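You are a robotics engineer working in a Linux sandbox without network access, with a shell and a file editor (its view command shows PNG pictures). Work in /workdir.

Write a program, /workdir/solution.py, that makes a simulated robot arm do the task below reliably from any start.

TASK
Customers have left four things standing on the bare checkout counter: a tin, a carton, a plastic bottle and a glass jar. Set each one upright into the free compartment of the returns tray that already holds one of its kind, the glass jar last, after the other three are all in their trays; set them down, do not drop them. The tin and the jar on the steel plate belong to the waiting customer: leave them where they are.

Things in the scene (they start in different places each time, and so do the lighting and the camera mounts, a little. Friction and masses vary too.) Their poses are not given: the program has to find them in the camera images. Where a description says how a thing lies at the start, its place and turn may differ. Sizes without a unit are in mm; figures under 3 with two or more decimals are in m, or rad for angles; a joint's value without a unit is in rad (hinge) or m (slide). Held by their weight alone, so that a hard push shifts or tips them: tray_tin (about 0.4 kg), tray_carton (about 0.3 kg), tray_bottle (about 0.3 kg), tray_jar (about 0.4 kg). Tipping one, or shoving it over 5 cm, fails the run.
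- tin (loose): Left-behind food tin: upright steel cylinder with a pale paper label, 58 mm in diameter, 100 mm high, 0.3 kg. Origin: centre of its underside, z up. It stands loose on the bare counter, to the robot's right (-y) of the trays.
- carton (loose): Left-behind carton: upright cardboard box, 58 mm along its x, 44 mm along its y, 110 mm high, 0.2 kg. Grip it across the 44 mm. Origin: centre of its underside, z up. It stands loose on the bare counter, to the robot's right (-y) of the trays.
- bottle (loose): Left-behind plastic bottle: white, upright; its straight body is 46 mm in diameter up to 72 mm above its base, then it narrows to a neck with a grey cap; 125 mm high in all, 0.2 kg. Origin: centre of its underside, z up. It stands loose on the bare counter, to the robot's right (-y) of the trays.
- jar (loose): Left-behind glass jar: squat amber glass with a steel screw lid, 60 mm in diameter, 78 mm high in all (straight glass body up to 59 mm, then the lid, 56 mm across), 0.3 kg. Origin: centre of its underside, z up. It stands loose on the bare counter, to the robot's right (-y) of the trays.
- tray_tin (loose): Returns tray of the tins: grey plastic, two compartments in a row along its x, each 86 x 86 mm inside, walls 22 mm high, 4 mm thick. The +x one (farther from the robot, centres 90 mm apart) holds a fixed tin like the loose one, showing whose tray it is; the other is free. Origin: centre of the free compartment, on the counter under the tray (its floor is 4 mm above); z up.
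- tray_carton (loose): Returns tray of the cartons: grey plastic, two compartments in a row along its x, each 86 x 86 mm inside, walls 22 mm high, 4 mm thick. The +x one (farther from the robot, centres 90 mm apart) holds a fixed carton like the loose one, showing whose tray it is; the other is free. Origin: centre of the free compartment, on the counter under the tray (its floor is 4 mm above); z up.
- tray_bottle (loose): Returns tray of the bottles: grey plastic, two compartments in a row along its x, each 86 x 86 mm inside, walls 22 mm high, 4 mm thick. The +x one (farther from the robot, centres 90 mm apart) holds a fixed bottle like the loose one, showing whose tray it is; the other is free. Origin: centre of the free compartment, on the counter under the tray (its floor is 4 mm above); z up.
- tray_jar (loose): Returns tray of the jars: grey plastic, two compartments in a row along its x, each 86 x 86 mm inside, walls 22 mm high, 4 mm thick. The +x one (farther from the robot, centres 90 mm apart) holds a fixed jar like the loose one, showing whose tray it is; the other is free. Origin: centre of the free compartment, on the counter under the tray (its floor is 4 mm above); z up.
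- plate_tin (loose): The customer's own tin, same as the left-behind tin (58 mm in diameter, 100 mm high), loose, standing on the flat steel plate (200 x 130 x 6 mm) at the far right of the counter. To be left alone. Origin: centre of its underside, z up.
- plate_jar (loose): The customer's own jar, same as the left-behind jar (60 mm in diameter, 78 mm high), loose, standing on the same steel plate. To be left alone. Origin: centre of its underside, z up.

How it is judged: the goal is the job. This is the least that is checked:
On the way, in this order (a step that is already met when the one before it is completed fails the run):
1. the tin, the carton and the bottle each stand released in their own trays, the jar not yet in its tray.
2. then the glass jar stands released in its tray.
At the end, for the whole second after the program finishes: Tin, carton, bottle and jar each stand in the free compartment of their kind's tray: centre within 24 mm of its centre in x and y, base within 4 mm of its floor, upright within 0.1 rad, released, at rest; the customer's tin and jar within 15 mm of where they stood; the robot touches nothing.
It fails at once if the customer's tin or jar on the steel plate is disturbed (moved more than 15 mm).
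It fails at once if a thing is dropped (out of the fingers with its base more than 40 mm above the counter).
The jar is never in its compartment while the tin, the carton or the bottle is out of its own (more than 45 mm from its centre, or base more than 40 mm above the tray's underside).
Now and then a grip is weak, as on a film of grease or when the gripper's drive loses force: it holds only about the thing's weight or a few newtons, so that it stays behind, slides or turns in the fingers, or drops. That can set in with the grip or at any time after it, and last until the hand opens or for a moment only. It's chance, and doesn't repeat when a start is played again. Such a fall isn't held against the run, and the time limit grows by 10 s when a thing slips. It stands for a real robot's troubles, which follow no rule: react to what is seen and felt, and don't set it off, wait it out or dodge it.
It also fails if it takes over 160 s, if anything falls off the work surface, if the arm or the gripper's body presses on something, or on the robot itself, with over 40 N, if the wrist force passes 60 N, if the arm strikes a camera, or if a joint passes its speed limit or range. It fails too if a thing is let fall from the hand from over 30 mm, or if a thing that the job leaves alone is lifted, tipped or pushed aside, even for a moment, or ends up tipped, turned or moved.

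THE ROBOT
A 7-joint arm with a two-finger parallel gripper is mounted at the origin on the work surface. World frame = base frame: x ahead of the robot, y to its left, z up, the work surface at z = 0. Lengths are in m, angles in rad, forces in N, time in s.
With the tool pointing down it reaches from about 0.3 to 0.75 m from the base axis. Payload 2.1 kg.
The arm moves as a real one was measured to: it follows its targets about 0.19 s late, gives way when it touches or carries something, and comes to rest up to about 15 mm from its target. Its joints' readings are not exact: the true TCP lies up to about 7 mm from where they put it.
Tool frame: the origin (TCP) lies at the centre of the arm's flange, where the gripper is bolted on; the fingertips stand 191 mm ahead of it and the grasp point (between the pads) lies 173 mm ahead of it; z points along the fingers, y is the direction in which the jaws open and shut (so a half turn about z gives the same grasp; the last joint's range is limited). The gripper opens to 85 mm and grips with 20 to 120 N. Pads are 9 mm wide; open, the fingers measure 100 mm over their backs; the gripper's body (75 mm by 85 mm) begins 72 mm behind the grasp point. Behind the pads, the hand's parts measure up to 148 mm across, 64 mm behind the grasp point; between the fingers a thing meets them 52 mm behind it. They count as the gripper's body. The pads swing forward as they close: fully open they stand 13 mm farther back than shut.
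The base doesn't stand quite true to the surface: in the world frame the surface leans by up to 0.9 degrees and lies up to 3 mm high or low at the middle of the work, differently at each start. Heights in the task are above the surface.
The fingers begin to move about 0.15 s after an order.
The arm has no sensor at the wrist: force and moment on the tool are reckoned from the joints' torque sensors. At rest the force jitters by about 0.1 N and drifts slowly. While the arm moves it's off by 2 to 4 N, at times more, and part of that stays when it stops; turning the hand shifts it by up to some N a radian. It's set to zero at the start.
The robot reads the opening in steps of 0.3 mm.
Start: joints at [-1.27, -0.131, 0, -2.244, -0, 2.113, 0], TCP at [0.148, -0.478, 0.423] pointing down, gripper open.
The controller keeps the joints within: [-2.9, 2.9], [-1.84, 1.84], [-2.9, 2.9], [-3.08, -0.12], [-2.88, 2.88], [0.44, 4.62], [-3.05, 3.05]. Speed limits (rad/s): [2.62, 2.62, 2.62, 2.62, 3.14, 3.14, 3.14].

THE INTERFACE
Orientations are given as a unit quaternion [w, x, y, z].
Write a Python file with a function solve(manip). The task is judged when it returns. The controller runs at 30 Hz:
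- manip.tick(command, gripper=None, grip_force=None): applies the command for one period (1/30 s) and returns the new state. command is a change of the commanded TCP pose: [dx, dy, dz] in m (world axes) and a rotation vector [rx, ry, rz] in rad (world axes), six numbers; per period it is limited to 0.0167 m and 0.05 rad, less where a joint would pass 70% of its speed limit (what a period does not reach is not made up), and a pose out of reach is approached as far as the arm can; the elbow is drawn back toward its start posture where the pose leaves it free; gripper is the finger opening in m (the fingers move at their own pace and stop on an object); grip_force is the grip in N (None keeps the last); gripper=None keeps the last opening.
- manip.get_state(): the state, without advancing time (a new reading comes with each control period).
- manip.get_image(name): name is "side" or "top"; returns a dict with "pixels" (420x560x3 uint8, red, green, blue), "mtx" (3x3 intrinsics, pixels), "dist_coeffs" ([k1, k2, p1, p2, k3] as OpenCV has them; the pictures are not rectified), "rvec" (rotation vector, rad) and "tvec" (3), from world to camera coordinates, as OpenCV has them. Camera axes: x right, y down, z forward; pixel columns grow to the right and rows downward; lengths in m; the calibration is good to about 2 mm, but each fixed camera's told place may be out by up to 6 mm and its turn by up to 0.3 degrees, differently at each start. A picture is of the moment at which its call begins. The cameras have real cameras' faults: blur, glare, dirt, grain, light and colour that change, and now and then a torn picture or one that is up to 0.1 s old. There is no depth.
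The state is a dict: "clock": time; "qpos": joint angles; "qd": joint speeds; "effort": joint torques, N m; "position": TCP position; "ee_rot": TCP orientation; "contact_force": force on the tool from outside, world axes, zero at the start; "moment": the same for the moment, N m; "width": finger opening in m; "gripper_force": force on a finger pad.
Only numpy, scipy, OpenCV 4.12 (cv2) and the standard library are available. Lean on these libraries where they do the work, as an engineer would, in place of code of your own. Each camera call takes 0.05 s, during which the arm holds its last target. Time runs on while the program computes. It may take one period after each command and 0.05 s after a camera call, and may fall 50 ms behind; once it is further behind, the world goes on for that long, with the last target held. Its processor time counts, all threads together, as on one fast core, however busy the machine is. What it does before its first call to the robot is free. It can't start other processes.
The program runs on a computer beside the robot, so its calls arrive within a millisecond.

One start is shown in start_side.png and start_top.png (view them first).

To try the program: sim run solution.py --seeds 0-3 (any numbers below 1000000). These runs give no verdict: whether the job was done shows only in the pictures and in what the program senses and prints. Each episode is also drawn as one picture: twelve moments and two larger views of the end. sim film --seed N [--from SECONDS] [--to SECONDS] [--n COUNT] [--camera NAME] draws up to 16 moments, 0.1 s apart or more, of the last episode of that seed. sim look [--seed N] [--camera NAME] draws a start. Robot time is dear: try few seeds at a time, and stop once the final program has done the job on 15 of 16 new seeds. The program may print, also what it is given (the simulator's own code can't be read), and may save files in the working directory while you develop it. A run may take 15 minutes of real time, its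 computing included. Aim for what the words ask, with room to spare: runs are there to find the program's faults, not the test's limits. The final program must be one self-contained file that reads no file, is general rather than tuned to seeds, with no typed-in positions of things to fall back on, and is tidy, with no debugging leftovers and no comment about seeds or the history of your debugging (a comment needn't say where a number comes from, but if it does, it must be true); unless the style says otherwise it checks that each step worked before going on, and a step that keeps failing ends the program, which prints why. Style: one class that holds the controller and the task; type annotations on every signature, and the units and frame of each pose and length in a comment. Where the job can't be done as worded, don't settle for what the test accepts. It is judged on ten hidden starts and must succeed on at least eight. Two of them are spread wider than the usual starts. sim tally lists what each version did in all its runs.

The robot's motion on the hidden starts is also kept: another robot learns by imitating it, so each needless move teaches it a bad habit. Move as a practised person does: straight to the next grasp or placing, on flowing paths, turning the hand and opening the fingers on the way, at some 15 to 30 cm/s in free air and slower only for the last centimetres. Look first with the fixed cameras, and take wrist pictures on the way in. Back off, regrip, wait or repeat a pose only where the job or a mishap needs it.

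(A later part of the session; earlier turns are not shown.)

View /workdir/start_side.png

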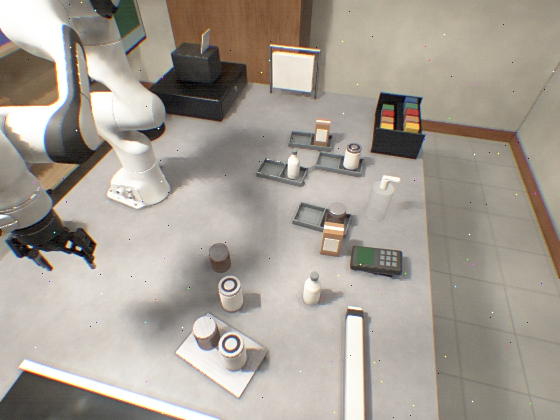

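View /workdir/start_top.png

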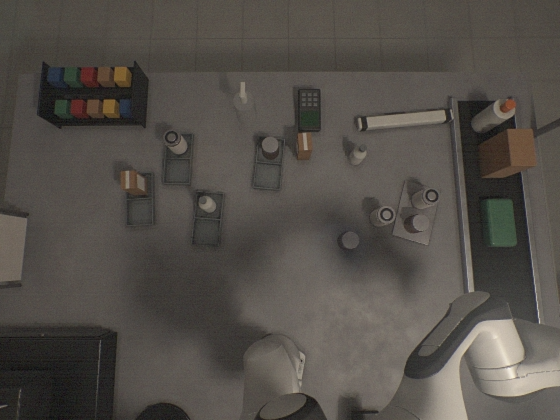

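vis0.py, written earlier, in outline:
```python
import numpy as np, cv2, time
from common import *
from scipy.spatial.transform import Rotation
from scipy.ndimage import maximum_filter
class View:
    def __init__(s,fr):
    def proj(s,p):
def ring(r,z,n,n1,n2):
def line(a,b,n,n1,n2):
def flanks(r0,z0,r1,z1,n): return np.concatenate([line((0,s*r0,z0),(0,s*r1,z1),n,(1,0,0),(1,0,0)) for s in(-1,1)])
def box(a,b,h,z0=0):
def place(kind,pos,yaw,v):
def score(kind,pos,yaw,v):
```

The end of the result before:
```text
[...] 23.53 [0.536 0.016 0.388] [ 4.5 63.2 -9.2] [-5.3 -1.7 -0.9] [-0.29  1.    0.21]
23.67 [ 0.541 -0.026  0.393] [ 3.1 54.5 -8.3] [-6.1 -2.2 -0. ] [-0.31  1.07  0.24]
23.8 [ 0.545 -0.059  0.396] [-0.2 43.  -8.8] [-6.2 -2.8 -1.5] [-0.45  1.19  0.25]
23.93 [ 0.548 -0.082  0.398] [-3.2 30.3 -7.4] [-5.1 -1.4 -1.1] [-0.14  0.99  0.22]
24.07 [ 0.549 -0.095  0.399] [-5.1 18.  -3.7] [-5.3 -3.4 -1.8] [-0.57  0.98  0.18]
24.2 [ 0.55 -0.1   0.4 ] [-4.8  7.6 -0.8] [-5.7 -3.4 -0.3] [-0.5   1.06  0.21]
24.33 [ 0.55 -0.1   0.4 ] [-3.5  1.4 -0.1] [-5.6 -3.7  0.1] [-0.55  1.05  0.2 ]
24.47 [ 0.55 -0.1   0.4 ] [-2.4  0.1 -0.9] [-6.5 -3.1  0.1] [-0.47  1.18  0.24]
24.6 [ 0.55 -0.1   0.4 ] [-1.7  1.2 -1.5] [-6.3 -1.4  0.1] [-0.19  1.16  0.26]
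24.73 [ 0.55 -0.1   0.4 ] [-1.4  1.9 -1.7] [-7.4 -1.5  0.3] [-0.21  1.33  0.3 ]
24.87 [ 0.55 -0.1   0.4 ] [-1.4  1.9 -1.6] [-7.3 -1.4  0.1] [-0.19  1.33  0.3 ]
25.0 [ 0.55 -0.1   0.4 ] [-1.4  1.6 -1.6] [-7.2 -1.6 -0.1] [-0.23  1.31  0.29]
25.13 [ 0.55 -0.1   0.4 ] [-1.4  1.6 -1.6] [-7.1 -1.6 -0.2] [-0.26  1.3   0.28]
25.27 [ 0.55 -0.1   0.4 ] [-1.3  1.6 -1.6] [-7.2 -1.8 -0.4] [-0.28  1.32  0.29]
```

```bash
cd /workdir; export OMP_NUM_THREADS=1 OPENBLAS_NUM_THREADS=1; cat > t1.py <<'E'
from vis0 import *
res=pickle.load(open('res0.pkl','rb'))
g=np.arange(-.012,.0121,.001); D=np.stack(np.meshgrid(g,g,[0]),-1).reshape(-1,3)
rows=[]
for k,ids in [('bottle',[0,4,5,10,12,17,20,22]),('tin',[0,1,2,3,8,9,10,11]),('jar',[0,1,2,3,4,6,7,8]),('carton',[0,1,2,3,4,5,6,7])]:
  for c in('side','top'):
    row=[]
    for i in ids:
        v=View(load(i)[c]); p,y=[r for r in res[i,k] if r[0][1]<-.05][0]
        best=max(((s:=score(k,p+D,np.full(len(D),yy),v)).max(),yy,s.argmax()) for yy in (y+np.arange(-.15,.16,.03) if k=='carton' else [0]))
        p=p+D[best[2]];S=5 if c=='side' else 7
        im=cv2.resize(np.clip(v.im*min(2.5,150/np.median(v.im)),0,255).astype(np.uint8)[...,::-1],None,fx=S,fy=S,interpolation=cv2.INTER_CUBIC); draw(im,k,p,best[1],v,S,(0,0,255))
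        row.append(cv2.getRectSubPix(im,(230,300 if c=='side' else 220),tuple(map(float,np.round((v.proj(p+[0,0,.055])+.5)*S)))))
    rows.append(np.hstack(row))
cv2.imwrite('/tmp/z.png',np.vstack(rows))
E
python3 t1.py
```

View /tmp/z.png

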